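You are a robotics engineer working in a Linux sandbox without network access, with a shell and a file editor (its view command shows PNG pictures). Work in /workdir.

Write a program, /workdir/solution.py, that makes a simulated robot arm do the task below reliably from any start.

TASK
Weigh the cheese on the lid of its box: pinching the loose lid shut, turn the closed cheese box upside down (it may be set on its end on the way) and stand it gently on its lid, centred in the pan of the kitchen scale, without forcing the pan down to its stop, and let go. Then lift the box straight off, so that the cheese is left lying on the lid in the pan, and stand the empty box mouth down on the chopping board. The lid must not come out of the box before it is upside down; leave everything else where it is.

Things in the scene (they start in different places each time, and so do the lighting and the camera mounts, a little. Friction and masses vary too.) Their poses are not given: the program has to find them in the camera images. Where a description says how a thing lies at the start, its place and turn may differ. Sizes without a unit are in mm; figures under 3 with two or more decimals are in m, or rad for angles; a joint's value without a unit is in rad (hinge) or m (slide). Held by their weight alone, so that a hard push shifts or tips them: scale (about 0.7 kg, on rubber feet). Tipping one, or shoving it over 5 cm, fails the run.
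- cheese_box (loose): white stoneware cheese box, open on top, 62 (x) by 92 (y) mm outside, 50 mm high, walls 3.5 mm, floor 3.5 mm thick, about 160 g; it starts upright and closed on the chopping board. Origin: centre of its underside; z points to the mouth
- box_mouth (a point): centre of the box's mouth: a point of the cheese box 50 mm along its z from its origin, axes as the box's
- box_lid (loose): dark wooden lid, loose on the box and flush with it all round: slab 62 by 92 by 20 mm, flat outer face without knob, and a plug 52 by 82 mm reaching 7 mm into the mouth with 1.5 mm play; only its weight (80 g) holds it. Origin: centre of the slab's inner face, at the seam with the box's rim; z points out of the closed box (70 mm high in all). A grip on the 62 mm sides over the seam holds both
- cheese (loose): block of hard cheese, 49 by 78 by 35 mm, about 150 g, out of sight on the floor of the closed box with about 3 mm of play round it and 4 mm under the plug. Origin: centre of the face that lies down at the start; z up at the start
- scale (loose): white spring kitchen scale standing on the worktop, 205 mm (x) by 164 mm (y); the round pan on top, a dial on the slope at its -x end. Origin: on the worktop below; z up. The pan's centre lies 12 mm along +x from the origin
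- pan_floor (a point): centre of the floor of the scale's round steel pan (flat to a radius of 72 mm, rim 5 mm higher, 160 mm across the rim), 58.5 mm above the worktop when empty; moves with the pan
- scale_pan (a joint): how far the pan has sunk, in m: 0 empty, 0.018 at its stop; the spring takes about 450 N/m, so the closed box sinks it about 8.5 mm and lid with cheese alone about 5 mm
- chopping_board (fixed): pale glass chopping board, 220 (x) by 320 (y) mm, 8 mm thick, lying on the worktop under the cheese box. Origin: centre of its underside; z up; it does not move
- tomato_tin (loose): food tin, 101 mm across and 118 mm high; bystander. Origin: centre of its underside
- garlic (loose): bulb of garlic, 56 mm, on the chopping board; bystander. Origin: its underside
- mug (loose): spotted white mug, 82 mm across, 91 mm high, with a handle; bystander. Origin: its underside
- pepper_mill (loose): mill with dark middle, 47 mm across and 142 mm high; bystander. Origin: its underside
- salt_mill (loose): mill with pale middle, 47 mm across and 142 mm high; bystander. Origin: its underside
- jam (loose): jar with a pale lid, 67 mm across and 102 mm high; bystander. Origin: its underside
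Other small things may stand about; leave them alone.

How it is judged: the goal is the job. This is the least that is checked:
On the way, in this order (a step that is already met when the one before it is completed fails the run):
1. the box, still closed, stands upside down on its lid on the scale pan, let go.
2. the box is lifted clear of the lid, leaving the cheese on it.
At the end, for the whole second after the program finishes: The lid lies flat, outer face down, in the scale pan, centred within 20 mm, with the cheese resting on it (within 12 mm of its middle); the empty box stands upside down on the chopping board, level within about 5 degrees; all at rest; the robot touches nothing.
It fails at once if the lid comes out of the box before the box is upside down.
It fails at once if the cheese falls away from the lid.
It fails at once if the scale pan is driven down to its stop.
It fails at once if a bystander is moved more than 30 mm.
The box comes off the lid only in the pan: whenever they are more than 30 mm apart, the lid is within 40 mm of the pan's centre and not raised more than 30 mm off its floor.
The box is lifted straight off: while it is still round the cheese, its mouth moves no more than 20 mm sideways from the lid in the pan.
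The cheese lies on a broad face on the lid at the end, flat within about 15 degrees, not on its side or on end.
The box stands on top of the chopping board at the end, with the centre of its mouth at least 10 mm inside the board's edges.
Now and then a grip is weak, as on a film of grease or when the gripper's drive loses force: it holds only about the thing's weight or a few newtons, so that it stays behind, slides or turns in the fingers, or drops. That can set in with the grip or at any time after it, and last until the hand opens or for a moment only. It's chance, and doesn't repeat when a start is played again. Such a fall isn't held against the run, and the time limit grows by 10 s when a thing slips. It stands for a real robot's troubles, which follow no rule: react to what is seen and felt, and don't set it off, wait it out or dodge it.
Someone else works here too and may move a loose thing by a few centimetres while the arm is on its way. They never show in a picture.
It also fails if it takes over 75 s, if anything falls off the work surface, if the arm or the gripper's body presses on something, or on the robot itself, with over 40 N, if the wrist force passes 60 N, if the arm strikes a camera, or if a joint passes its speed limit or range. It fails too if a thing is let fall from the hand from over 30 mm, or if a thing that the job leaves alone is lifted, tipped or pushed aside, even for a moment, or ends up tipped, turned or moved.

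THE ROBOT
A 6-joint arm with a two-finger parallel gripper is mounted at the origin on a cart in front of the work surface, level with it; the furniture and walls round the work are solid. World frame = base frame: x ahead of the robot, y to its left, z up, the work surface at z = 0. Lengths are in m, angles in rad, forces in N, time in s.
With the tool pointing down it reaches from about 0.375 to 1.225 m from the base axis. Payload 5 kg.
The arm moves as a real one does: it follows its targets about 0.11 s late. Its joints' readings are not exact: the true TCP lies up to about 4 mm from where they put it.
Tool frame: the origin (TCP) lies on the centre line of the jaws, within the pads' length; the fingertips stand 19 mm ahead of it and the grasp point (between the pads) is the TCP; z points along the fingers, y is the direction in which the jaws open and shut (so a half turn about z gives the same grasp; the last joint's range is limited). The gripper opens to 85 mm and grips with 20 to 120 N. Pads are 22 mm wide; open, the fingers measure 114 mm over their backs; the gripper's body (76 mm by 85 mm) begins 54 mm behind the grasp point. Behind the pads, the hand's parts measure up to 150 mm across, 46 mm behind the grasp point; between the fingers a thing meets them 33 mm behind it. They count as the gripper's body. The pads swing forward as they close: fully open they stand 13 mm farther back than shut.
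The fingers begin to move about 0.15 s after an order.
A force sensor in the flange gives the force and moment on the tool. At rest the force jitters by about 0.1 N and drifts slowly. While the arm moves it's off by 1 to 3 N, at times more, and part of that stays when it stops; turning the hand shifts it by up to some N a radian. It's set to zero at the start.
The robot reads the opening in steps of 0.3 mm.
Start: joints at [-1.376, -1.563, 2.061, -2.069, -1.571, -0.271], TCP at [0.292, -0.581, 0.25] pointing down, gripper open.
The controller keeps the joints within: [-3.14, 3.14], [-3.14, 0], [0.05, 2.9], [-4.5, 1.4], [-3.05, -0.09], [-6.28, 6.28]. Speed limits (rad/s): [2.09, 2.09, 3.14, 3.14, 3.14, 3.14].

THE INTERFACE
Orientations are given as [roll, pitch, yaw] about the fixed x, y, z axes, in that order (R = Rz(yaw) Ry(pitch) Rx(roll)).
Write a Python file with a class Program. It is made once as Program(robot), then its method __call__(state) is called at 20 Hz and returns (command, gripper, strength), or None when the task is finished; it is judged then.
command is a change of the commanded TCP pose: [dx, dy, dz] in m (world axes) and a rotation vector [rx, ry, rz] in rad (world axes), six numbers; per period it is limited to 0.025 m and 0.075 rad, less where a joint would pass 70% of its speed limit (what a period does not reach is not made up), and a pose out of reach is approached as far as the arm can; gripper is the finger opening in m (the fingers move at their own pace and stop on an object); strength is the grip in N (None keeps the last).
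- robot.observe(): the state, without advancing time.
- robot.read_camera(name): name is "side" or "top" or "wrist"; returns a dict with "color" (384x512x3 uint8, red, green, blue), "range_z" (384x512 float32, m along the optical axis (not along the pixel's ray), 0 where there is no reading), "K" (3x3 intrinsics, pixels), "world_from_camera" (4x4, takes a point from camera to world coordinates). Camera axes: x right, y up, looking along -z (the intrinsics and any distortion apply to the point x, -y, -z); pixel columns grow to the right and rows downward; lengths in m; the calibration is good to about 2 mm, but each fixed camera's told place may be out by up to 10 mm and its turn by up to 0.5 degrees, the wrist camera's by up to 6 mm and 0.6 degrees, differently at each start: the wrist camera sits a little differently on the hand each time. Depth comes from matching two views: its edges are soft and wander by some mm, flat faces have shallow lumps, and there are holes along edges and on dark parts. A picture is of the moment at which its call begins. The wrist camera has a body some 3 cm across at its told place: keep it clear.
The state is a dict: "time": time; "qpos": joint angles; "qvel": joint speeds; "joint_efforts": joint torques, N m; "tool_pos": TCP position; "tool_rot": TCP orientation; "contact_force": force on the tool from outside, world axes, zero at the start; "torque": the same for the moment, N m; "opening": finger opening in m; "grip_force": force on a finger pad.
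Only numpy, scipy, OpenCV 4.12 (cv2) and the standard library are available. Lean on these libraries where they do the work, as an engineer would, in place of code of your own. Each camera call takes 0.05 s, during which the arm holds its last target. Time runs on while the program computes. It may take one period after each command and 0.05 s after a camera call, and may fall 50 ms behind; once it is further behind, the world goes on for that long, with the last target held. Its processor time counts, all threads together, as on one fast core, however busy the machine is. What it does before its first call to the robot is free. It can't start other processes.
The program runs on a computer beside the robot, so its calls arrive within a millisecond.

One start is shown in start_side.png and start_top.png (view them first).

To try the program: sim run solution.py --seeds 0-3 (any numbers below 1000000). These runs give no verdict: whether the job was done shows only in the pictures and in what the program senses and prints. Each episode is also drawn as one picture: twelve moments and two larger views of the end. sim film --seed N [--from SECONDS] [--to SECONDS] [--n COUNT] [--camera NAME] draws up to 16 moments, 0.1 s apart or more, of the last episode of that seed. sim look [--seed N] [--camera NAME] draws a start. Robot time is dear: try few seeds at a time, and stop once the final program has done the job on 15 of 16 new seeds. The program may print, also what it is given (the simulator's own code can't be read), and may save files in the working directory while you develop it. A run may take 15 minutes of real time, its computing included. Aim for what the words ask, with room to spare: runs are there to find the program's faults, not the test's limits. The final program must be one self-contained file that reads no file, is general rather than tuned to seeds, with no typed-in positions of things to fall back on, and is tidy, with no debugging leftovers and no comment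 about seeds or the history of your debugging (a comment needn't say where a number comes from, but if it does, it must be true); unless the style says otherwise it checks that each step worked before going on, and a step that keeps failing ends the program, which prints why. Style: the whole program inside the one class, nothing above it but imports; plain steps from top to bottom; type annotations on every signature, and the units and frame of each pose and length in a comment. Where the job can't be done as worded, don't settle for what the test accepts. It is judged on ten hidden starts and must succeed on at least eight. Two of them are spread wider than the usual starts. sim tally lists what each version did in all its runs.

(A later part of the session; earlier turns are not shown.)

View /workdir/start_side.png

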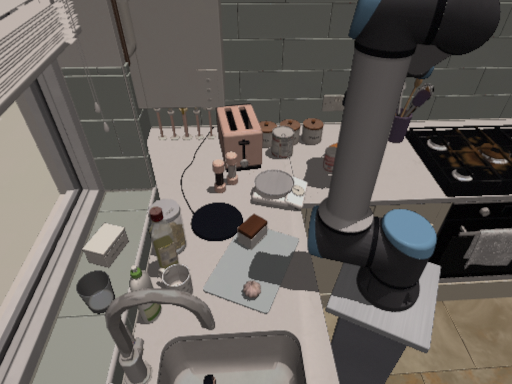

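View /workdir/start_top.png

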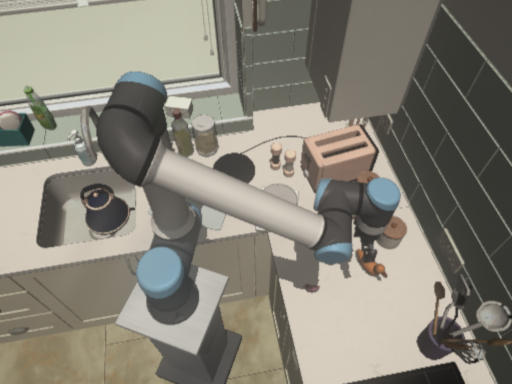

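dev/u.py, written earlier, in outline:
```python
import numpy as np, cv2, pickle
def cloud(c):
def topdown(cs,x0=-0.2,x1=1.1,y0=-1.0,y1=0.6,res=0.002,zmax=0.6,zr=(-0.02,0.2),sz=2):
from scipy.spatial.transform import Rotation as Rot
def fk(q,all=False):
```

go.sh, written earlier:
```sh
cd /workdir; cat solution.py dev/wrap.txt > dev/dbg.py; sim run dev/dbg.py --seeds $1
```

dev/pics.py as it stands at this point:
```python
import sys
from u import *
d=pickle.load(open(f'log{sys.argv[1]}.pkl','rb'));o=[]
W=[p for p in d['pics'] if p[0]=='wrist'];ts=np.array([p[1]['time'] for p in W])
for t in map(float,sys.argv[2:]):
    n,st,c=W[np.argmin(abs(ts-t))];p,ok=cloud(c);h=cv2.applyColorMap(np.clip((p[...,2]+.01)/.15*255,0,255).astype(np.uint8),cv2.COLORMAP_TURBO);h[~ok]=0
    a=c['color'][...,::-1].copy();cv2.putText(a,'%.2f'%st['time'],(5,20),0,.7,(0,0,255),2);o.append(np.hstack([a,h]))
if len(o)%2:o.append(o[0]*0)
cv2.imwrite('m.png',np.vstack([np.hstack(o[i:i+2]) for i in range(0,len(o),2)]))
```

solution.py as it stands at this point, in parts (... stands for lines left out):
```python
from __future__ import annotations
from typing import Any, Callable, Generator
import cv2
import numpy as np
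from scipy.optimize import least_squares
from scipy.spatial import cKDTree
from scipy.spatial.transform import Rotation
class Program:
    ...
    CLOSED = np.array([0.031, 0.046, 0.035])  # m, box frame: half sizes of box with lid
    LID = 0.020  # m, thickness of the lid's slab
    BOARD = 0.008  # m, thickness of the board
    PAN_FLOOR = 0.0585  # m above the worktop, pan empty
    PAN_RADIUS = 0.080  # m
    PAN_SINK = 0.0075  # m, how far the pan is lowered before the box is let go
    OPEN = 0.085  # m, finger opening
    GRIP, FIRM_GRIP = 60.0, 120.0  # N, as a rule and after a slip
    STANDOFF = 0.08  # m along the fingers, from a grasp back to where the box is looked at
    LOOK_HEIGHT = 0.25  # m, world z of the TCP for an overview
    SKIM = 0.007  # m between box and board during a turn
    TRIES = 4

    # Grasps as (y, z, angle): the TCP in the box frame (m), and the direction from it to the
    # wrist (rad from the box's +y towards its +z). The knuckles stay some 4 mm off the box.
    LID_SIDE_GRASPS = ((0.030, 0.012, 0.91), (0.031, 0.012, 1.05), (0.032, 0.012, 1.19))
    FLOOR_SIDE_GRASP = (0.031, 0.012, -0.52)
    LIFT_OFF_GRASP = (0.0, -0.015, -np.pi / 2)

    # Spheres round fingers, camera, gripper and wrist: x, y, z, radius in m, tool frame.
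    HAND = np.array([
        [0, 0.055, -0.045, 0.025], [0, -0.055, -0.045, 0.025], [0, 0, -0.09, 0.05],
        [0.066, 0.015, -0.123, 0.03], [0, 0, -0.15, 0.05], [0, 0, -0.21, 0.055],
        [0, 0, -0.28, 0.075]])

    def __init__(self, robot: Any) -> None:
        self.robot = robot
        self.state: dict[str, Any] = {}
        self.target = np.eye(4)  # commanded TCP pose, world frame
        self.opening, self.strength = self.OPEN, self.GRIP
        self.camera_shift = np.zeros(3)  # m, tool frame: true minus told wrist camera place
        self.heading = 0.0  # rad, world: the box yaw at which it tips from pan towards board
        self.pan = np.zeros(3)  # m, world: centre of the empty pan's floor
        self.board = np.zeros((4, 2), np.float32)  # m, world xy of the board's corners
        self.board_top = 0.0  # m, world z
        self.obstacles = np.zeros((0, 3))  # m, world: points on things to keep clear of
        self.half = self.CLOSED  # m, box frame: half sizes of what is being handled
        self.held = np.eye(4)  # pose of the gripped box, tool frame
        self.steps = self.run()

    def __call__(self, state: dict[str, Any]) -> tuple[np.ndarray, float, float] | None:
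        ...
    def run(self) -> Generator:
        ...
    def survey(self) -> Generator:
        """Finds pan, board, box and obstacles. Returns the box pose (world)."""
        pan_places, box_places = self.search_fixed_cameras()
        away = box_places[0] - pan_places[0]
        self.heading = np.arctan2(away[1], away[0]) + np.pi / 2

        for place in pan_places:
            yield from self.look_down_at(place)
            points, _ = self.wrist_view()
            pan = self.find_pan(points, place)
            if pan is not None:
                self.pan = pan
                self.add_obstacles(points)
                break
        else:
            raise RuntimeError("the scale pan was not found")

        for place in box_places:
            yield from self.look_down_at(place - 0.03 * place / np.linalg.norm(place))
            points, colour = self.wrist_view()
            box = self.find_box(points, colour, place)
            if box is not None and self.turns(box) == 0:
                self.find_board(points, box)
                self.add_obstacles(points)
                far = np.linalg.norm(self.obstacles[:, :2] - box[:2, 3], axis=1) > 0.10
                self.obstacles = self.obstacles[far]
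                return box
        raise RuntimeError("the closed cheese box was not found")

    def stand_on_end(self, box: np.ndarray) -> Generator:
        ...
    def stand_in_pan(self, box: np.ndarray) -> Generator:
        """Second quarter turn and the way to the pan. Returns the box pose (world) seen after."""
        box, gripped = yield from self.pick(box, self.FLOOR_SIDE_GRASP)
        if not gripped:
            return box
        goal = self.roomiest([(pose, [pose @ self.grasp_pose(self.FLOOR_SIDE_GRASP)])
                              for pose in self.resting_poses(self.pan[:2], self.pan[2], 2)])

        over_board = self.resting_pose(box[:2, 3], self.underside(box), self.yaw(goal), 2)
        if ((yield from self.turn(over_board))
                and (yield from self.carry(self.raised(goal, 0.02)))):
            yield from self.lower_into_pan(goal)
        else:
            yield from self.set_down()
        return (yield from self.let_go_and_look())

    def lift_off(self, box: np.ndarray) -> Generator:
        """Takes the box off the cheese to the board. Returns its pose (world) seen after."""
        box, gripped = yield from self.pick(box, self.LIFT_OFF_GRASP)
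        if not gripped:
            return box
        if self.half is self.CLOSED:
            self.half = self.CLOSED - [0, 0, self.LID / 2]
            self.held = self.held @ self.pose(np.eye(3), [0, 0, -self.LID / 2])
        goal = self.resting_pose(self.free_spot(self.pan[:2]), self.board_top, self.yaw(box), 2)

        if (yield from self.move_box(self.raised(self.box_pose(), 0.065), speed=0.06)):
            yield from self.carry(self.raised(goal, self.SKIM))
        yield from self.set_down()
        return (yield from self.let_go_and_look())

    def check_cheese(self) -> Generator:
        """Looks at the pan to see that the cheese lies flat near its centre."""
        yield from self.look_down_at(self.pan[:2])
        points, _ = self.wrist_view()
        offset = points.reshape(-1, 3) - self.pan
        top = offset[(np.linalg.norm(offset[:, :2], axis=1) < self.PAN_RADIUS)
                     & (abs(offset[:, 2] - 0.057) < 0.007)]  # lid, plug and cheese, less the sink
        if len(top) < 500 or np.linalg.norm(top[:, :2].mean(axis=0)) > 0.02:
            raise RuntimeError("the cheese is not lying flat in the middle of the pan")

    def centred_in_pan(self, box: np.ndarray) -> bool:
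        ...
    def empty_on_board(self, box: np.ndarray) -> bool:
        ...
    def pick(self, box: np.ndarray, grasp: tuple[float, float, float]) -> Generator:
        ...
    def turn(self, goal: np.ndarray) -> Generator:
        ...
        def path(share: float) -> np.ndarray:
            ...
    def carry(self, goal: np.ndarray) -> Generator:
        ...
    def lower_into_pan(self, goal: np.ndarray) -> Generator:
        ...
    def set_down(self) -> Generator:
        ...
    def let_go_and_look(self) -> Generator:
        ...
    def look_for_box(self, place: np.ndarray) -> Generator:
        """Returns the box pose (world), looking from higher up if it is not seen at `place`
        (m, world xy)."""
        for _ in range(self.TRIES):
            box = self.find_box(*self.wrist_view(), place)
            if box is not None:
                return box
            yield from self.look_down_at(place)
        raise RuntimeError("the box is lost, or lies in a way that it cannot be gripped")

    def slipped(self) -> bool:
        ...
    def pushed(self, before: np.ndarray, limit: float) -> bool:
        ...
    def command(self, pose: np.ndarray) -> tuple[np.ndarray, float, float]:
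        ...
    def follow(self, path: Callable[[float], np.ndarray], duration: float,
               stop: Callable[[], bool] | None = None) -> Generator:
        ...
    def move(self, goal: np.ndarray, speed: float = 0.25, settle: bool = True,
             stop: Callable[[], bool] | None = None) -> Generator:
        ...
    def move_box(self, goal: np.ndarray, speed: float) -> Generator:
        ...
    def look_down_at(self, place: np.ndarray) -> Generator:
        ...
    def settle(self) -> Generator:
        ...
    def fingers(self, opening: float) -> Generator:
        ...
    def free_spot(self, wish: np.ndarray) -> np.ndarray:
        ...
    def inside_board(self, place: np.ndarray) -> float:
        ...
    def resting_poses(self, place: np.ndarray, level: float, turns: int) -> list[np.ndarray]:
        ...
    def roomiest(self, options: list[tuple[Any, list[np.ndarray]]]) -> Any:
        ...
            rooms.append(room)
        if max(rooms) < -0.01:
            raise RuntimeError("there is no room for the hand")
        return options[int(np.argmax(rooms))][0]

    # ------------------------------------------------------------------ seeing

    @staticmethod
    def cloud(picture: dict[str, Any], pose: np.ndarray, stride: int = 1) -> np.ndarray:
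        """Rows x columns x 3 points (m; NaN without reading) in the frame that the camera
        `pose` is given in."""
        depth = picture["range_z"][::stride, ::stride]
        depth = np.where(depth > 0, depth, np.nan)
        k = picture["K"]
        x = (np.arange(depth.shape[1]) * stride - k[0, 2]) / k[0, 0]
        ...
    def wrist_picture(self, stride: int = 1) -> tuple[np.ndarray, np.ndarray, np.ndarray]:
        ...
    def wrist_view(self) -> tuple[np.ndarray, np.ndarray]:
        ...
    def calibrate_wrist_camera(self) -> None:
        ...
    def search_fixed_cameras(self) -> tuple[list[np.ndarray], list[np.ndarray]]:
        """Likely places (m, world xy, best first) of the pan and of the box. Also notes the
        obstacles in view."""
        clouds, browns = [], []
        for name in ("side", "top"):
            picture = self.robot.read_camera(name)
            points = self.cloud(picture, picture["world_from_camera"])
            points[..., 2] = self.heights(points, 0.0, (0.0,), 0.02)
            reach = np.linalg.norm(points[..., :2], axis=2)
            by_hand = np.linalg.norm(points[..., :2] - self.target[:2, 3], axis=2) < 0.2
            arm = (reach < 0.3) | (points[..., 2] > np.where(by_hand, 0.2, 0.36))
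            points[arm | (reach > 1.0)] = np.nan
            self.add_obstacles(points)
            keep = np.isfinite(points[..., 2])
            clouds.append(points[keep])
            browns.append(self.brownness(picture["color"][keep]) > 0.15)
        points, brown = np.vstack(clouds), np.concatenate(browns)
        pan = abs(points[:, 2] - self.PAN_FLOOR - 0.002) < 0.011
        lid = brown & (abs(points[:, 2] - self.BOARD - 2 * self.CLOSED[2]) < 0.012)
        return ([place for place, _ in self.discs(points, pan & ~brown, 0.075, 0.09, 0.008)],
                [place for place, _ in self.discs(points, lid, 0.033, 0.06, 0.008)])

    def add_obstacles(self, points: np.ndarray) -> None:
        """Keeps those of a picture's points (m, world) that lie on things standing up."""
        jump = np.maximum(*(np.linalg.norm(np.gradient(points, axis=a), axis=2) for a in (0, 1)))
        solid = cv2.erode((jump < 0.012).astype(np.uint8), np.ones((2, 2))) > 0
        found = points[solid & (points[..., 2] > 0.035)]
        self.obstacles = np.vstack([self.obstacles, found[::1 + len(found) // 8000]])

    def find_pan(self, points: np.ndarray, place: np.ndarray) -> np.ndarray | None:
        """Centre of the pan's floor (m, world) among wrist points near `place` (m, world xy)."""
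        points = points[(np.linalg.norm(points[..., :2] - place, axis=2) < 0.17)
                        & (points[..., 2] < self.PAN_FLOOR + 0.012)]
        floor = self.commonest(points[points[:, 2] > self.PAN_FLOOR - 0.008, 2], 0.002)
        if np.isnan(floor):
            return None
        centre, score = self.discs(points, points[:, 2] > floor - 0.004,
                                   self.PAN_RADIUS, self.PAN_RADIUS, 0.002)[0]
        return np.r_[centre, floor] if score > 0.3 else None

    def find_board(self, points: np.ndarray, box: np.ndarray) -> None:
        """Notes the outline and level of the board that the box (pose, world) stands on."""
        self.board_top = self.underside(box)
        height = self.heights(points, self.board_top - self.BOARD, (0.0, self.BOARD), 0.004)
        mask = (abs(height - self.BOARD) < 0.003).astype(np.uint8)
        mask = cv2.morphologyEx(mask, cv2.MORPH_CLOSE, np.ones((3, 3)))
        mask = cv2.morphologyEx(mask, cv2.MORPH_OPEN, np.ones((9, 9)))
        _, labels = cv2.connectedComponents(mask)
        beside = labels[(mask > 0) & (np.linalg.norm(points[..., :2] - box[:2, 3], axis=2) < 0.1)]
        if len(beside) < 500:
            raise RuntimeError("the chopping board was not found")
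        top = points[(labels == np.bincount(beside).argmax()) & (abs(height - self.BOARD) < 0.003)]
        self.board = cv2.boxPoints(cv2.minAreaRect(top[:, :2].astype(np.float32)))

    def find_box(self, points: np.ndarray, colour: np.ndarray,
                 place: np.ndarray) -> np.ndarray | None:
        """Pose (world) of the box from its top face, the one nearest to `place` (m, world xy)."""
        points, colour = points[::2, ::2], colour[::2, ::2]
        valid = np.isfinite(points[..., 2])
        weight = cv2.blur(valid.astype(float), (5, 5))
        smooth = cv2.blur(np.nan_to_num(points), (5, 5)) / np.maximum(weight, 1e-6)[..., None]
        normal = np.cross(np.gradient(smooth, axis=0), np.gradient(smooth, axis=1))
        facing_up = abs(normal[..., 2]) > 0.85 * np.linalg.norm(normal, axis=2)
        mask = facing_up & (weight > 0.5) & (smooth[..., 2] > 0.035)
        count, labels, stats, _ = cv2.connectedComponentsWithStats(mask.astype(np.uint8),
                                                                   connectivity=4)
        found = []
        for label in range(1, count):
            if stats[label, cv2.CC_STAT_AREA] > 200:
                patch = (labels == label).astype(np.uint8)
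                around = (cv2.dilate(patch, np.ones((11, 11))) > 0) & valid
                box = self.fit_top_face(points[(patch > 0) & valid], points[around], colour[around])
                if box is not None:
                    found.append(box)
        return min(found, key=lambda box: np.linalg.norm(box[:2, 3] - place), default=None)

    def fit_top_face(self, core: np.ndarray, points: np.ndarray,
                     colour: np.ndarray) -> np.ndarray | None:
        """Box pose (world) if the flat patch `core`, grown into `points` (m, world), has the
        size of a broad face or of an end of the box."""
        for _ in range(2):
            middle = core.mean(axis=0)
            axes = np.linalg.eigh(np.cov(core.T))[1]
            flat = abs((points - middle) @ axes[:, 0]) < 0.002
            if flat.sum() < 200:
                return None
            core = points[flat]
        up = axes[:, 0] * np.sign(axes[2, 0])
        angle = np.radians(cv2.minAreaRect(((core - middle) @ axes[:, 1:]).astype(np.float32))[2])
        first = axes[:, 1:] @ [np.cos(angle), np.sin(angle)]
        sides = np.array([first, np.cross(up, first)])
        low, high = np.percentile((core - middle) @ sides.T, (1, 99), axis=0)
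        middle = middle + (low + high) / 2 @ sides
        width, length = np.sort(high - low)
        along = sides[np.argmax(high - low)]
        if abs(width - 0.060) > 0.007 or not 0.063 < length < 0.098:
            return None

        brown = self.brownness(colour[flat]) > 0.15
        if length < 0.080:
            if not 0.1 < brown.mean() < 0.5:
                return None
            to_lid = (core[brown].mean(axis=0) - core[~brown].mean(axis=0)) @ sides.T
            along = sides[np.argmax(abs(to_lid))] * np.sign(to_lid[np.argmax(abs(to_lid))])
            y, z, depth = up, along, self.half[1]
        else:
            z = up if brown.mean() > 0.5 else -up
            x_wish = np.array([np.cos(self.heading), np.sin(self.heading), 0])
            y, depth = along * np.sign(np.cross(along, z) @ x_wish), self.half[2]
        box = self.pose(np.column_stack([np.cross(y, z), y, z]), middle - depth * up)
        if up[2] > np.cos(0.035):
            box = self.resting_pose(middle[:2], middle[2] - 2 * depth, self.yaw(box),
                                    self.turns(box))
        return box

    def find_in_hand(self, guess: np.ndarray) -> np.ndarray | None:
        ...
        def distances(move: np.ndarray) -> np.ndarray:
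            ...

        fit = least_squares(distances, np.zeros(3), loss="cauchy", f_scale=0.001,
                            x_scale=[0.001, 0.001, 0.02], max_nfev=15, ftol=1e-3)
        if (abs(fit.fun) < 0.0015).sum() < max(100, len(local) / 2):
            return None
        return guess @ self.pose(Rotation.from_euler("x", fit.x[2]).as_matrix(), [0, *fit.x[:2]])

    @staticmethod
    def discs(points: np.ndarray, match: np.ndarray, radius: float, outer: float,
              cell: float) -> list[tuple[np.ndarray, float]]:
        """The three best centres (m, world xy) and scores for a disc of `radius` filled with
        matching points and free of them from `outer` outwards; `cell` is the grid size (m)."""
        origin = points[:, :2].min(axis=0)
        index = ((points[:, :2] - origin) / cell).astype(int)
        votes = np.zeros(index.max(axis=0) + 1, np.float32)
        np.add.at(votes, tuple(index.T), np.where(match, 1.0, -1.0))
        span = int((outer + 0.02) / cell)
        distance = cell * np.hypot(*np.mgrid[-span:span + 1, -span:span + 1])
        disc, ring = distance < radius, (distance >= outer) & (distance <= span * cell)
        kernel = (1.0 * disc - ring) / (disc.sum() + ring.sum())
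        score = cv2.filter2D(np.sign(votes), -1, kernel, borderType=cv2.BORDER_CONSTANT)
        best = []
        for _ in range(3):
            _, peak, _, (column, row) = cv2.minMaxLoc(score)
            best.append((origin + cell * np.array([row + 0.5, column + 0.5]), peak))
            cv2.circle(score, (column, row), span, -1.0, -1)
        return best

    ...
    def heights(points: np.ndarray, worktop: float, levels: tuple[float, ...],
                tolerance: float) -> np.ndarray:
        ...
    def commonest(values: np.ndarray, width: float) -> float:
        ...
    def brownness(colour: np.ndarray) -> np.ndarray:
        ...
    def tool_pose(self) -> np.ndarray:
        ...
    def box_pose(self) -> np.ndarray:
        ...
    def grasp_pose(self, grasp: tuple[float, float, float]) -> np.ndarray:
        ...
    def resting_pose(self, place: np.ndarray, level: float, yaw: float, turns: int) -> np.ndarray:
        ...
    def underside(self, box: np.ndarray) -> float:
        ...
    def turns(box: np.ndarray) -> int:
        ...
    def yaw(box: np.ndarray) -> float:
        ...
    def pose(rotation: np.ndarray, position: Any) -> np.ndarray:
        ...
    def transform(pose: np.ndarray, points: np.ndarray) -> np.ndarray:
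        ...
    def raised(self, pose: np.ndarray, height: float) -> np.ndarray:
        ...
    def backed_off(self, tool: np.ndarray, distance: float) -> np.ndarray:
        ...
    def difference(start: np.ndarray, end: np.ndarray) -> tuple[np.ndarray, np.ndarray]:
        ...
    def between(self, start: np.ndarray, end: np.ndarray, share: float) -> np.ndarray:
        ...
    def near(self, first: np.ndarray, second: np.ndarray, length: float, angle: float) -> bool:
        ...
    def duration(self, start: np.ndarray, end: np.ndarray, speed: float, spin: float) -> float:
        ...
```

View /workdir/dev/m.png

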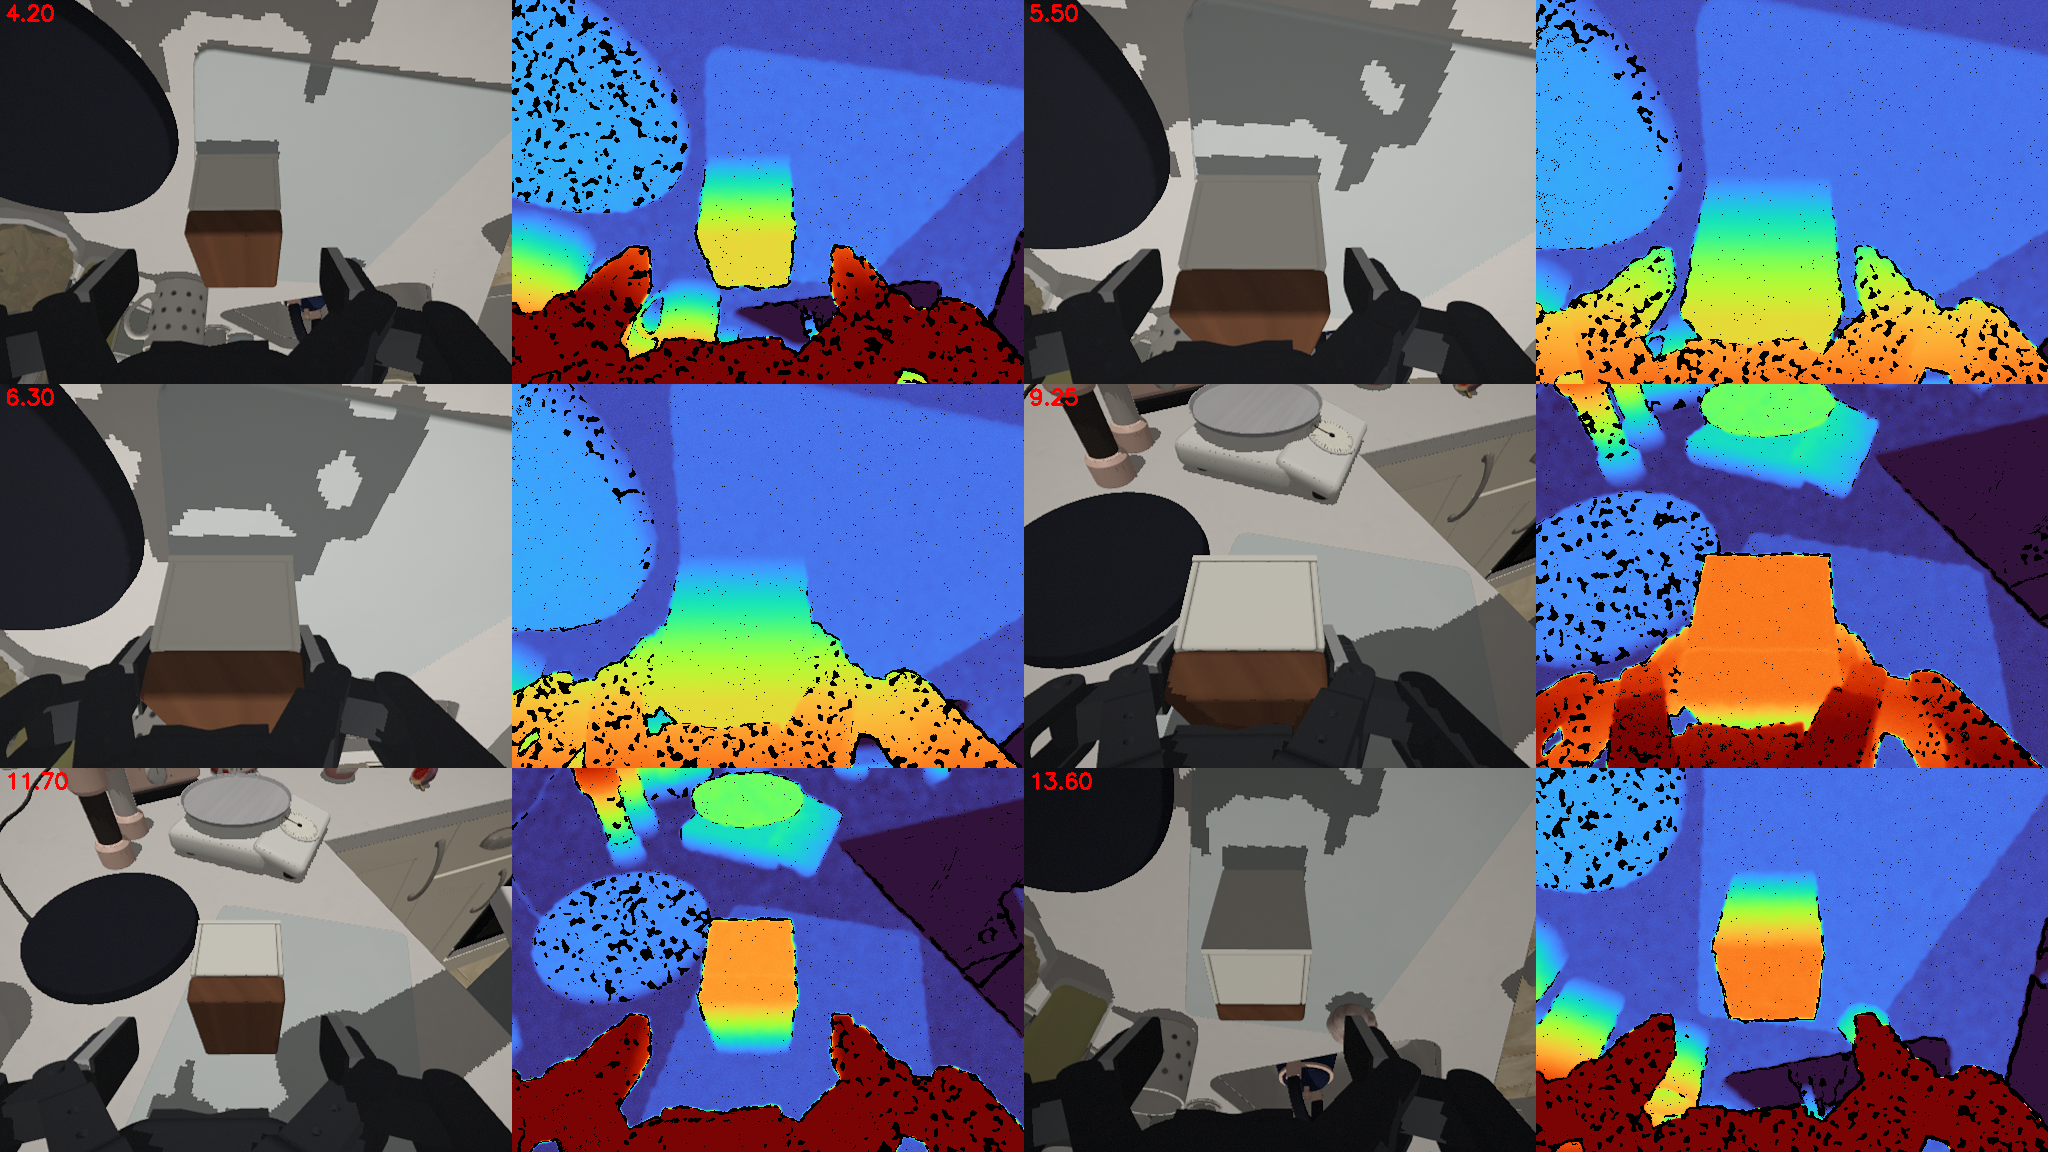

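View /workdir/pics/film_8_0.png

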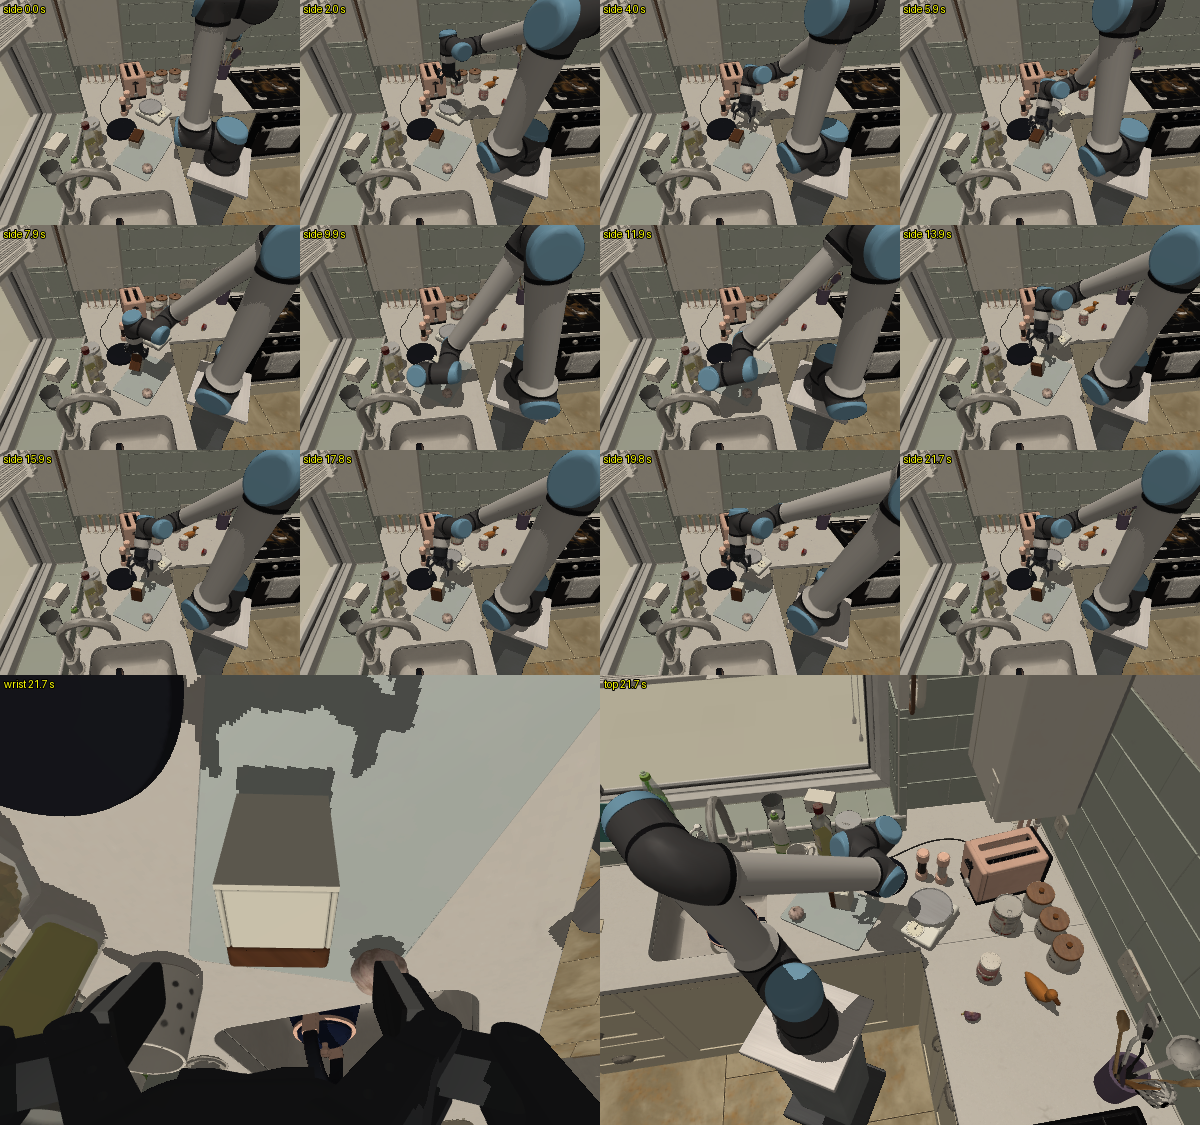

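```bash
cd /workdir; python3 - <<'E'
s=open('solution.py').read()
s=s.replace('''        return min(found, key=lambda box: np.linalg.norm(box[:2, 3] - place), default=None)
''','''        if not found:
            return None
        box = min(found, key=lambda box: np.linalg.norm(box[:2, 3] - place))

        # The top face loses its far edge in a slanting view, so the sides are fitted as well.
        points = points[valid & (points[..., 2] > self.underside(box) + 0.012)]
        box = self.fit_box(points, box, [0, 1, 2, 3, 4, 5])
        if box is not None and abs(box[2, 1:3]).max() > np.cos(0.04):
            box = self.resting_pose(box[:2, 3], box[2, 3] - self.half[abs(box[2, :3]).argmax()],
                                    self.yaw(box), self.turns(box))
        return box
''')
s=s.replace('''        if abs(width - 0.060) > 0.007 or not 0.063 < length < 0.098:
            return None

        brown = self.brownness(colour[flat]) > 0.15
        if length < 0.080:
            if not 0.1 < brown.mean() < 0.5:
                return None
''','''        brown = self.brownness(colour[flat]) > 0.15
        lid_strip = 0.04 < brown.mean() < 0.6
        if not (0.05 < width < 0.067 and length < 0.1) or (length < 0.076) != lid_strip:
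            return None

        if lid_strip:
''')
a=s.index("        box = self.pose(np.column_stack([np.cross(y, z), y, z])");b=s.index("    @staticmethod\n    def discs")
s=s[:a]+'''        return self.pose(np.column_stack([np.cross(y, z), y, z]), middle - depth * up)

    def find_in_hand(self, guess: np.ndarray) -> np.ndarray | None:
        """Pose (tool frame) of the box between the fingers, fitted in the plane of the pads
        starting from `guess`; None if it is not there."""
        points = self.wrist_picture(stride=5)[0].reshape(-1, 3)
        between_fingers = (abs(points[:, 1]) < 0.022) & (points[:, 2] > -0.045)
        return self.fit_box(points[between_fingers], guess, [1, 2, 3])

    def fit_box(self, points: np.ndarray, guess: np.ndarray, free: list[int]) -> np.ndarray | None:
        """The box pose near `guess` whose faces fit `points` (m, both in one frame), or None.
        `free` picks what may change: 0-2 shifts along and 3-5 turns about the box's axes."""
        local = self.transform(np.linalg.inv(guess), points)  # m, box frame
        local = local[(abs(local) < self.half + 0.015).all(axis=1)]
        if len(local) < 100:
            return None
        local = local[::1 + len(local) // 800]

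        def change(values: np.ndarray) -> np.ndarray:
            step = np.zeros(6)
            step[free] = values  # m; a turn is given by its arc at a radius of 50 mm
            return self.pose(Rotation.from_rotvec(step[3:] / 0.05).as_matrix(), step[:3])

        def distances(values: np.ndarray) -> np.ndarray:
            moved = self.transform(np.linalg.inv(change(values)), local)
            return np.r_[(abs(moved) - self.half).max(axis=1), 0.3 * values]

        fit = least_squares(distances, np.zeros(len(free)), loss="cauchy", f_scale=0.001,
                            x_scale=0.002, max_nfev=20, ftol=1e-3)
        return guess @ change(fit.x) if np.median(abs(fit.fun)) < 0.0015 else None

'''+s[b:]
open('solution.py','w').write(s)
E
cat > dev/rep.py <<'E'
import sys,time; sys.path.insert(0,'/workdir')
from u import *
from solution import Program
np.set_printoptions(precision=4,suppress=True,linewidth=200)
class Fake:
    def observe(s): return s.p[1]
    def read_camera(s,n): return s.p[2]
def load(i):
    d=pickle.load(open(f'log{i}.pkl','rb'));r=Fake();P=Program(r);P.camera_shift=d['shift'];P.heading=d['heading'];P.pan=d['pan'];P.board=d['board'];P.obstacles=d['obst']
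    W=[p for p in d['pics'] if p[0]=='wrist'];ts=np.array([p[1]['time'] for p in W])
    def at(t): r.p=W[np.argmin(abs(ts-t))];P.state=r.p[1]
    return d,P,at
if __name__=='__main__':
  d,P,at=load(sys.argv[1])
  for t in map(float,sys.argv[2:]):
    at(t);t0=time.process_time();b=P.find_box(*P.wrist_view(),P.state['tool_pos'][:2])
    print(t,None if b is None else (b[:3,3],P.turns(b),np.degrees(P.yaw(b)),P.underside(b),b[2,:3]),time.process_time()-t0)
E
cd dev; python3 rep.py 0 3.1 4.2 11.7 13.6 14.9 15.8 17.1 18.1 20.4 && sh go.sh 0-0
```

```text
3.1 (array([0.4831, 0.0725, 0.0424]), 0, np.float64(-176.9436488794283), np.float64(0.007406431731828561), array([0., 0., 1.])) 0.024106988999999968
4.2 (array([0.4844, 0.0721, 0.0439]), 0, np.float64(-175.46434394675882), np.float64(0.008947776095518452), array([0., 0., 1.])) 0.019448957000000044
11.7 (array([0.4604, 0.0961, 0.053 ]), 1, np.float64(-170.90376013278896), np.float64(0.006975121151767648), array([-0.,  1.,  0.])) 0.018205417
13.6 (array([0.461 , 0.0979, 0.0544]), 1, np.float64(-171.48569065297184), np.float64(0.008365692153669231), array([0., 1., 0.])) 0.015979356
14.9 (array([0.4608, 0.0978, 0.0534]), 1, np.float64(-170.82303170564688), np.float64(0.007374079099568172), array([0., 1., 0.])) 0.0158305259999999
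15.8 None 0.011335354000000075
17.1 (array([0.4604, 0.0977, 0.0533]), 1, np.float64(-169.5900103774733), np.float64(0.00728790986051283), array([-0.,  1.,  0.])) 0.015191587999999978
18.1 None 0.011083673000000127
20.4 (array([0.4602, 0.0977, 0.0543]), 1, np.float64(-171.62217483830122), np.float64(0.00834438769398517), array([0., 1., 0.])) 0.016963886000000095
seed 0: stopped at 22.55 s: the program stopped with an error, or used up its computing time (22.55 s)
  peaks (forces smoothed over 0.04 s; joint_speed as a share of its limit): {'wrist_N': 11.62, 'joint_speed': 0.55}
  printed:
    Traceback (most recent call last):
      File "/workdir/dev/dbg.py", line 762, in __call__
        if c is None or (len(s.log)%40==0 and False): s.save()
                                                      ~~~~~~^^
      File "/workdir/dev/dbg.py", line 768, in save
        pickle.dump(dict(log=s.log,pics=s.robot.pics,ev=s.ev,shift=s.camera_shift,heading=s.heading,obst=s.obstacles,board=s.board,pan=s.pan),open(f'/workdir/dev/log{i}.pkl','wb'))
        ~~~~~~~~~~~^^^^^^^^^^^^^^^^^^^^^^^^^^^^^^^^^^^^^^^^^^^^^^^^^^^^^^^^^^^^^^^^^^^^^^^^^^^^^^^^^^^^^^^^^^^^^^^^^^^^^^^^^^^^^^^^^^^^^^^^^^^^^^^^^^^^^^^^^^^^^^^^^^^^^^^^^^^^^^^^^
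    OSError: [Errno 27] File too large
    1.7 pan [ 0.5244 -0.2175  0.0584]
    3.1 box ([0.4831, 0.0725, 0.0424], 0, -176.9, 'under 0.0074', [0.0, 0.0, 1.0])
    4.2 box ([0.4839, 0.0721, 0.0439], 0, -175.6, 'under 0.0089', [0.0, 0.0, 1.0])
    5.5 hand (array([0.6, 0. , 0.3]), -0.0) open 0.0849 grip 0
    6.0 hand (array([0.3, 0. , 0.8]), 0.0) open 0.0615 grip 64
    8.9 hand (array([-0.2,  0. , -0.1]), -0.5) open 0.0612 grip 67
    11.4 box ([0.4597, 0.0962, 0.053], 1, -171.3, 'under 0.0070', [0.0, 1.0, 0.0])
    13.3 box None
    14.6 box ([0.4603, 0.0981, 0.0534], 1, -170.4, 'under 0.0074', [-0.0, 1.0, 0.0])
    15.6 box ([0.4598, 0.0978, 0.0543], 1, -171.8, 'under 0.0083', [0.0, 1.0, 0.0])
    16.9 hand (array([0.6, 0. , 0.1]), -0.1) open 0.0849 grip 0
    17.4 hand (array([0.6, 0. , 0.4]), -0.2) open 0.0612 grip 65
    22.5 pan None
    Stopped at 22.5 s: the pan is not under the box
    log 1
seed 0 drawn, picture: /workdir/pics/film_9_0.png
1 run
```

```bash
cd /workdir/dev; ls -la log1.pkl; rm log1.pkl; python3 - <<'E'
s=open('wrap.txt').read()
s=s.replace("pics=s.robot.pics,","npics=len(s.robot.pics),")
s=s.replace("        print('log',i)\n","        print('log',i)\n        for k in range(0,len(s.robot.pics),20): pickle.dump(s.robot.pics[k:k+20],open(f'/workdir/dev/p{i}_{k}.pkl','wb'))\n")
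open('wrap.txt','w').write(s)
open('u.py','a').write('''
def getlog(i):
    d=pickle.load(open(f'log{i}.pkl','rb'))
    if 'pics' not in d: d['pics']=[p for k in range(0,d['npics'],20) for p in pickle.load(open(f'p{i}_{k}.pkl','rb'))]
    return d
''')
s=open('pics.py').read().replace("pickle.load(open(f'log{sys.argv[1]}.pkl','rb'))","getlog(sys.argv[1])");open('pics.py','w').write(s)
s=open('rep.py').read().replace("pickle.load(open(f'log{i}.pkl','rb'))","getlog(i)");open('rep.py','w').write(s)
E
df -h . | tail -1; cat > b.py <<'E'
from rep import *
import solution,inspect
d,P,at=load(0)
def tr(f,e,a):
    if f.f_code.co_name!='fit_top_face': return
    def loc(f,e,a):
        if e=='return' and 'width' in f.f_locals: L=f.f_locals;print('   ',L['middle'],L['width'],L['length'],L['brown'].mean(),L['up'],a is not None)
        return loc
    return loc
sys.settrace(tr)
for t in (4.2,11.7,13.6,15.8,18.1):
    at(t);print(t);P.find_box(*P.wrist_view(),P.state['tool_pos'][:2])
E
python3 b.py; sim film --seed 0 --from 21 --to 22.5 --n 4 --camera wrist
```

```text
-rw-r--r-- 1 agent agent 67108864 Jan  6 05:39 log1.pkl
/dev/vda        252G  2.1G   80G   3% /
4.2
    [0.4835 0.0679 0.0787] 0.05607675918794779 0.08326660984719836 1.0 [-0.0014  0.0123  0.9999] True
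11.7
    [ 0.5254 -0.2241  0.0575] 0.14544186592590558 0.15000163851357368 0.0 [ 0.0009 -0.0028  1.    ] False
    [ 0.4968 -0.179   0.0392] 0.11942683130137562 0.19808685505369816 0.0 [ 0.0031 -0.005   1.    ] False
    [0.4595 0.097  0.0989] 0.05702696739154461 0.06738421789837495 0.33177842565597665 [0.0015 0.0039 1.    ] True
13.6
    [0.4601 0.0973 0.0997] 0.0575875335822615 0.0680507815437229 0.06355591311343524 [-0.0343  0.0743  0.9966] True
15.8
    [0.4597 0.1012 0.0991] 0.058214942067401264 0.0666295128280591 0.03475670307845084 [-0.0175  0.1028  0.9945] False
18.1
    [0.46   0.1011 0.0988] 0.05898721637925913 0.06555641761407599 0.01728395061728395 [-0.0066  0.122   0.9925] False
picture: /workdir/dev/pics/part_0_0.png
```

View /workdir/dev/pics/part_0_0.png

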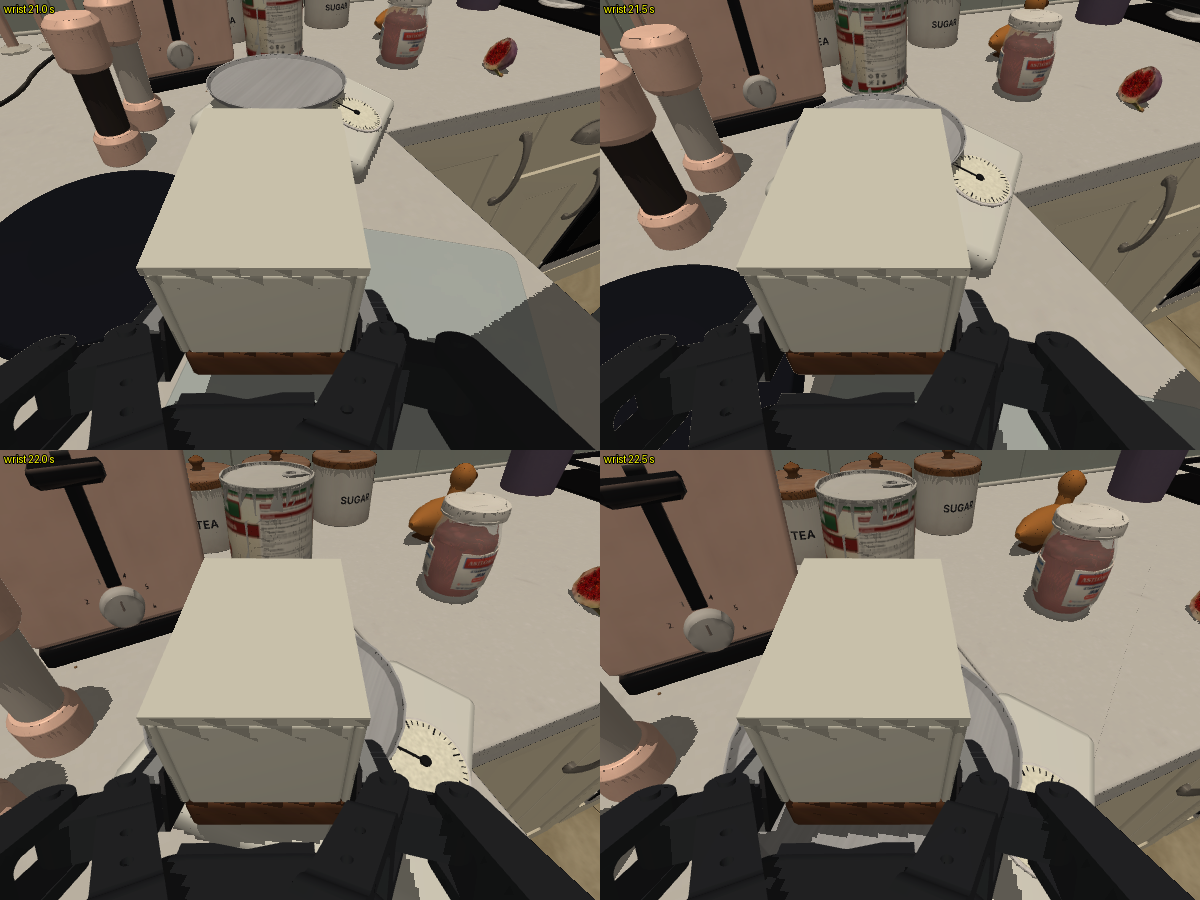

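```bash
cd /workdir; python3 - <<'E'
s=open('solution.py').read()
def rep(a,b):
    global s
    assert a in s,a
    s=s.replace(a,b)
def block(a,b,new):
    global s
    i=s.index(a);j=s.index(b,i);s=s[:i]+new+s[j:]
block("    def find_pan(","    def find_board",'''    def find_pan(self, place: np.ndarray, floor: float) -> np.ndarray | None:
        """Centre of the pan (m, world xy) near `place`, its floor being at `floor` (m, world z).
        What stands in the pan or hides it is left out of the match."""
        points, _ = self.wrist_view()
        points = points[(np.linalg.norm(points[..., :2] - place, axis=2) < 0.17)
                        & (points[..., 2] < floor + 0.008)]
        pan = points[:, 2] > floor - 0.004
        if pan.sum() < 300:
            return None
        centre = self.discs(points, pan, self.PAN_RADIUS, self.PAN_RADIUS, 0.002)[0]
        radius = np.linalg.norm(points[:, :2] - centre, axis=1)
        inside, outside = pan[radius < self.PAN_RADIUS], pan[abs(radius - 0.095) < 0.01]
        if min(len(inside), len(outside)) < 200 or inside.mean() - outside.mean() < 0.6:
            return None
        return centre

''')
rep('''        return ([place for place, _ in self.discs(points, pan & ~brown, 0.075, 0.09, 0.008)],
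                [place for place, _ in self.discs(points, lid, 0.033, 0.06, 0.008)])''','''        return (self.discs(points, pan & ~brown, 0.075, 0.09, 0.008),
                self.discs(points, lid, 0.033, 0.06, 0.008))''')
rep("cell: float) -> list[tuple[np.ndarray, float]]:","cell: float) -> list[np.ndarray]:")
rep("(m, world xy) and scores for a disc","(m, world xy) for a disc")
rep('''            _, peak, _, (column, row) = cv2.minMaxLoc(score)
            best.append((origin + cell * np.array([row + 0.5, column + 0.5]), peak))''','''            column, row = cv2.minMaxLoc(score)[3]
            best.append(origin + cell * np.array([row + 0.5, column + 0.5]))''')
rep('''            points, _ = self.wrist_view()
            pan = self.find_pan(points, place)
            if pan is not None:
                self.pan = pan
                self.add_obstacles(points)
                break''','''            pan = self.find_pan(place, self.PAN_FLOOR)
            if pan is not None:
                self.pan = pan
                self.add_obstacles(self.wrist_view()[0])
                break''')
rep('''            points, colour = self.wrist_view()
            box = self.find_box(points, colour, place)
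            if box is not None and self.turns(box) == 0:
''','''            box = self.find_box(place)
            if box is not None and self.turns(box) == 0:
                points, _ = self.wrist_view()
''')
rep("self.pan = np.zeros(3)  # m, world: centre of the empty pan's floor","self.pan = np.zeros(2)  # m, world xy of the pan's centre")
rep("        self.board_top = 0.0  # m, world z\n","        self.board_top = self.pan_floor = 0.0  # m, world z, the pan empty\n")
rep("        self.board_top = self.underside(box)\n","        self.board_top = self.underside(box)\n        self.pan_floor = self.board_top - self.BOARD + self.PAN_FLOOR\n")
rep("self.resting_poses(self.pan[:2], self.pan[2], 2)","self.resting_poses(self.pan, self.pan_floor, 2)")
rep("offset = points.reshape(-1, 3) - self.pan","offset = points.reshape(-1, 3) - [*self.pan, self.pan_floor]")
s=s.replace("self.pan[:2]","self.pan")
rep('''        pan = self.find_pan(self.wrist_view()[0], self.pan)
        if pan is None:
            raise RuntimeError("the pan is not under the box")
        self.pan = pan
        goal = self.resting_pose(pan[:2], pan[2], self.yaw(goal), 2)
''','''        self.track_pan(self.pan_floor)
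        goal = self.resting_pose(self.pan, self.pan_floor, self.yaw(goal), 2)
''')
rep('''    def find_pan(''','''    def track_pan(self, floor: float) -> None:
        """Updates the pan's place if it is in view, its floor being at `floor` (m, world z)."""
        pan = self.find_pan(self.pan, floor)
        if pan is not None:
            self.pan = pan

    def find_pan(''')
rep('''        return self.turns(box) == 2 and np.linalg.norm(box[:2, 3] - self.pan) < 0.013''','''        if self.turns(box) != 2 or self.underside(box) < self.pan_floor - 0.02:
            return False
        self.track_pan(self.underside(box))
        return np.linalg.norm(box[:2, 3] - self.pan) < 0.013''')
rep("box = self.find_box(*self.wrist_view(), place)","box = self.find_box(place)")
rep('''    def find_box(self, points: np.ndarray, colour: np.ndarray,
                 place: np.ndarray) -> np.ndarray | None:''','''    def find_box(self, place: np.ndarray) -> np.ndarray | None:''')
rep("        points, colour = points[::2, ::2], colour[::2, ::2]\n","        points, colour = (image[::2, ::2] for image in self.wrist_view())\n")
block("        for _ in range(2):\n            middle","        angle = np.radians",'''        middle = np.median(core, axis=0)
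        axes = np.linalg.eigh(np.cov(core.T))[1]
        up = axes[:, 0] * np.sign(axes[2, 0])
        core = points[abs((points - middle) @ up) < 0.002]
        if len(core) < 200:
            return None
''')
rep('''        brown = self.brownness(colour[flat]) > 0.15
''','''
        # Depth is smeared at the edges, so colours are placed where their rays meet the face.
        eye = self.transform(self.target, self.CAMERA)
        rays = points - eye
        on_face = (eye + rays * ((middle - eye) @ up / (rays @ up))[:, None] - middle) @ sides.T
        within = (abs(on_face) < (high - low) / 2 + 0.002).all(axis=1)
        on_face, brown = on_face[within], self.brownness(colour[within]) > 0.15
''')
rep("to_lid = (core[brown].mean(axis=0) - core[~brown].mean(axis=0)) @ sides.T","to_lid = on_face[brown].mean(axis=0) - on_face[~brown].mean(axis=0)")
rep("    # Spheres round","    CAMERA = np.array([0.066, 0.015, -0.123])  # m, tool frame\n    # Spheres round")
rep("[0.066, 0.015, -0.123, 0.03]","[*CAMERA, 0.03]")
rep('''        if ((yield from self.turn(over_board))
                and (yield from self.carry(self.raised(goal, 0.02)))):
            yield from self.lower_into_pan(goal)
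        else:
            yield from self.set_down()
''','''        held = ((yield from self.turn(over_board))
                and (yield from self.move_box(self.raised(over_board, self.pan_floor + 0.02
                                                          - self.underside(over_board)), 0.15)))
        if held:
            yield from self.settle()
            self.track_pan(self.pan_floor)
            goal = self.resting_pose(self.pan, self.pan_floor, self.yaw(goal), 2)
            held = yield from self.move_box(self.raised(goal, 0.02), 0.2)
        if held:
            yield from self.lower_into_pan(goal)
        else:
            yield from self.set_down()
''')
open('solution.py','w').write(s)
s=open('dev/rep.py').read()
s=s.replace("P.find_box(*P.wrist_view(),","P.find_box(").replace("P.state=r.p[1]","P.state=r.p[1];P.target=P.tool_pose()")
open('dev/rep.py','w').write(s)
E
cd dev; sed -i 's/\*P.wrist_view(),//' b.py; python3 b.py;python3 rep.py 0 3.1 4.2 11.7 13.6 14.9 15.8 17.1 18.1 20.4 && sh go.sh 0-0
```

```text
4.2
    [0.4835 0.0726 0.0781] 0.0568420757454954 0.08948872235604109 0.9948979591836735 [0.0037 0.0559 0.9984] True
11.7
    [ 0.5252 -0.2238  0.0575] 0.1454420977943755 0.15067351371389331 0.0 [ 0.0013 -0.008   1.    ] False
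    [ 0.4964 -0.1802  0.0388] 0.12132510227021809 0.20113802625753235 0.0 [ 0.0032 -0.0098  0.9999] False
    [0.4595 0.0969 0.099 ] 0.056851896235774566 0.06731836866251294 0.328494623655914 [0.0015 0.0023 1.    ] True
13.6
    [0.4591 0.1044 0.0982] 0.0588811419749608 0.06390727477165911 0.20204402515723272 [-0.0575  0.1472  0.9874] True
15.8
    [0.4596 0.0988 0.0987] 0.03995235956819091 0.05860501133032085 0.0 [-0.0234  0.2091  0.9776] False
18.1
    [0.4596 0.1079 0.0969] 0.05994103076058793 0.06089558440119726 0.22790697674418606 [-0.01    0.1975  0.9802] True
3.1 (array([0.483 , 0.0727, 0.0424]), 0, np.float64(-175.91728482149435), np.float64(0.007412568838025477), array([0., 0., 1.])) 0.023455299000000096
4.2 (array([0.4839, 0.0721, 0.0439]), 0, np.float64(-175.51750518934472), np.float64(0.008942199757534373), array([0., 0., 1.])) 0.020246034999999996
11.7 (array([0.4604, 0.0961, 0.053 ]), 1, np.float64(-170.9040771274019), np.float64(0.006975156572799082), array([0., 1., 0.])) 0.02281553000000003
13.6 (array([0.4612, 0.0979, 0.0544]), 1, np.float64(-171.3830092878842), np.float64(0.00839041455975044), array([0., 1., 0.])) 0.022019568000000045
14.9 (array([0.4609, 0.0978, 0.0534]), 1, np.float64(-170.82254619333855), np.float64(0.007373483476727324), array([0., 1., 0.])) 0.01951881700000002
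15.8 None 0.013888106000000011
17.1 (array([0.4605, 0.0977, 0.0533]), 1, np.float64(-169.59058813491288), np.float64(0.007287947232120888), array([-0.,  1.,  0.])) 0.018350745
18.1 (array([0.4605, 0.0978, 0.0544]), 1, np.float64(-171.83003067983276), np.float64(0.008379609859589028), array([0., 1., 0.])) 0.021162748000000065
20.4 (array([0.4609, 0.0978, 0.0543]), 1, np.float64(-171.67809697566494), np.float64(0.00832449550843782), array([0., 1., 0.])) 0.020855858000000005
seed 0: ran (58.2 s, 0.1 s of it while the program computed)
  peaks (forces smoothed over 0.04 s; joint_speed as a share of its limit): {'wrist_N': 19.9, 'joint_speed': 0.51}
  printed:
    1.7 pan [ 0.5244 -0.2175]
    3.1 box ([0.4828, 0.0725, 0.0423], 0, -176.3, 'under 0.0073', [0.0, 0.0, 1.0])
    4.2 box ([0.4835, 0.072, 0.0439], 0, -175.4, 'under 0.0089', [0.0, 0.0, 1.0])
    5.5 hand (array([0.5, 0. , 0.2]), -0.3) open 0.0849 grip 0
    6.0 hand (array([0.3, 0. , 0.7]), -0.0) open 0.0615 grip 64
    8.4 hand (array([-5.6,  0. ,  0.3]), -5.9) open 0.0612 grip 63
    The box slipped at 8.4 s
    8.8 hand (array([-6.4,  0. ,  0.6]), -5.1) open 0.0617 grip 15
    11.1 box ([0.4512, 0.0793, 0.0529], 1, -170.7, 'under 0.0069', [-0.0, 1.0, 0.0])
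    13.0 box None
    14.3 box ([0.452, 0.0779, 0.0533], 1, -169.3, 'under 0.0073', [0.0, 1.0, 0.0])
    15.3 box None
    16.6 box ([0.4531, 0.0781, 0.0532], 1, -169.6, 'under 0.0072', [0.0, 1.0, 0.0])
    17.6 box ([0.4531, 0.0776, 0.0543], 1, -171.3, 'under 0.0083', [0.0, 1.0, 0.0])
    18.9 hand (array([0.7, 0. , 0.1]), -0.1) open 0.0849 grip 0
    19.4 hand (array([0.6, 0. , 0.7]), -0.2) open 0.0604 grip 128
    22.9 pan [ 0.5252 -0.2256]
    24.7 pan [ 0.5122 -0.3443]
    29.4 box ([0.5208, -0.2691, 0.0441], 1, -22.2, 'under -0.0019', [-0.0, 1.0, 0.0])
    32.8 box None
    36.4 box ([0.5194, -0.2671, 0.0453], 1, -23.1, 'under -0.0007', [0.0, 1.0, 0.0])
    39.5 box None
    43.1 box ([0.5192, -0.2673, 0.0453], 1, -21.6, 'under -0.0007', [0.0, 1.0, 0.0])
    46.4 box None
    50.0 box ([0.5196, -0.2672, 0.0453], 1, -21.7, 'under -0.0007', [0.0, 1.0, 0.0])
    53.1 box None
    56.8 box ([0.5201, -0.2676, 0.0454], 1, -21.3, 'under -0.0006', [0.0, 1.0, 0.0])
    Stopped at 56.8 s: the box does not stay where it was seen
    log 1
seed 0 drawn, picture: /workdir/pics/film_10_0.png
1 run
```

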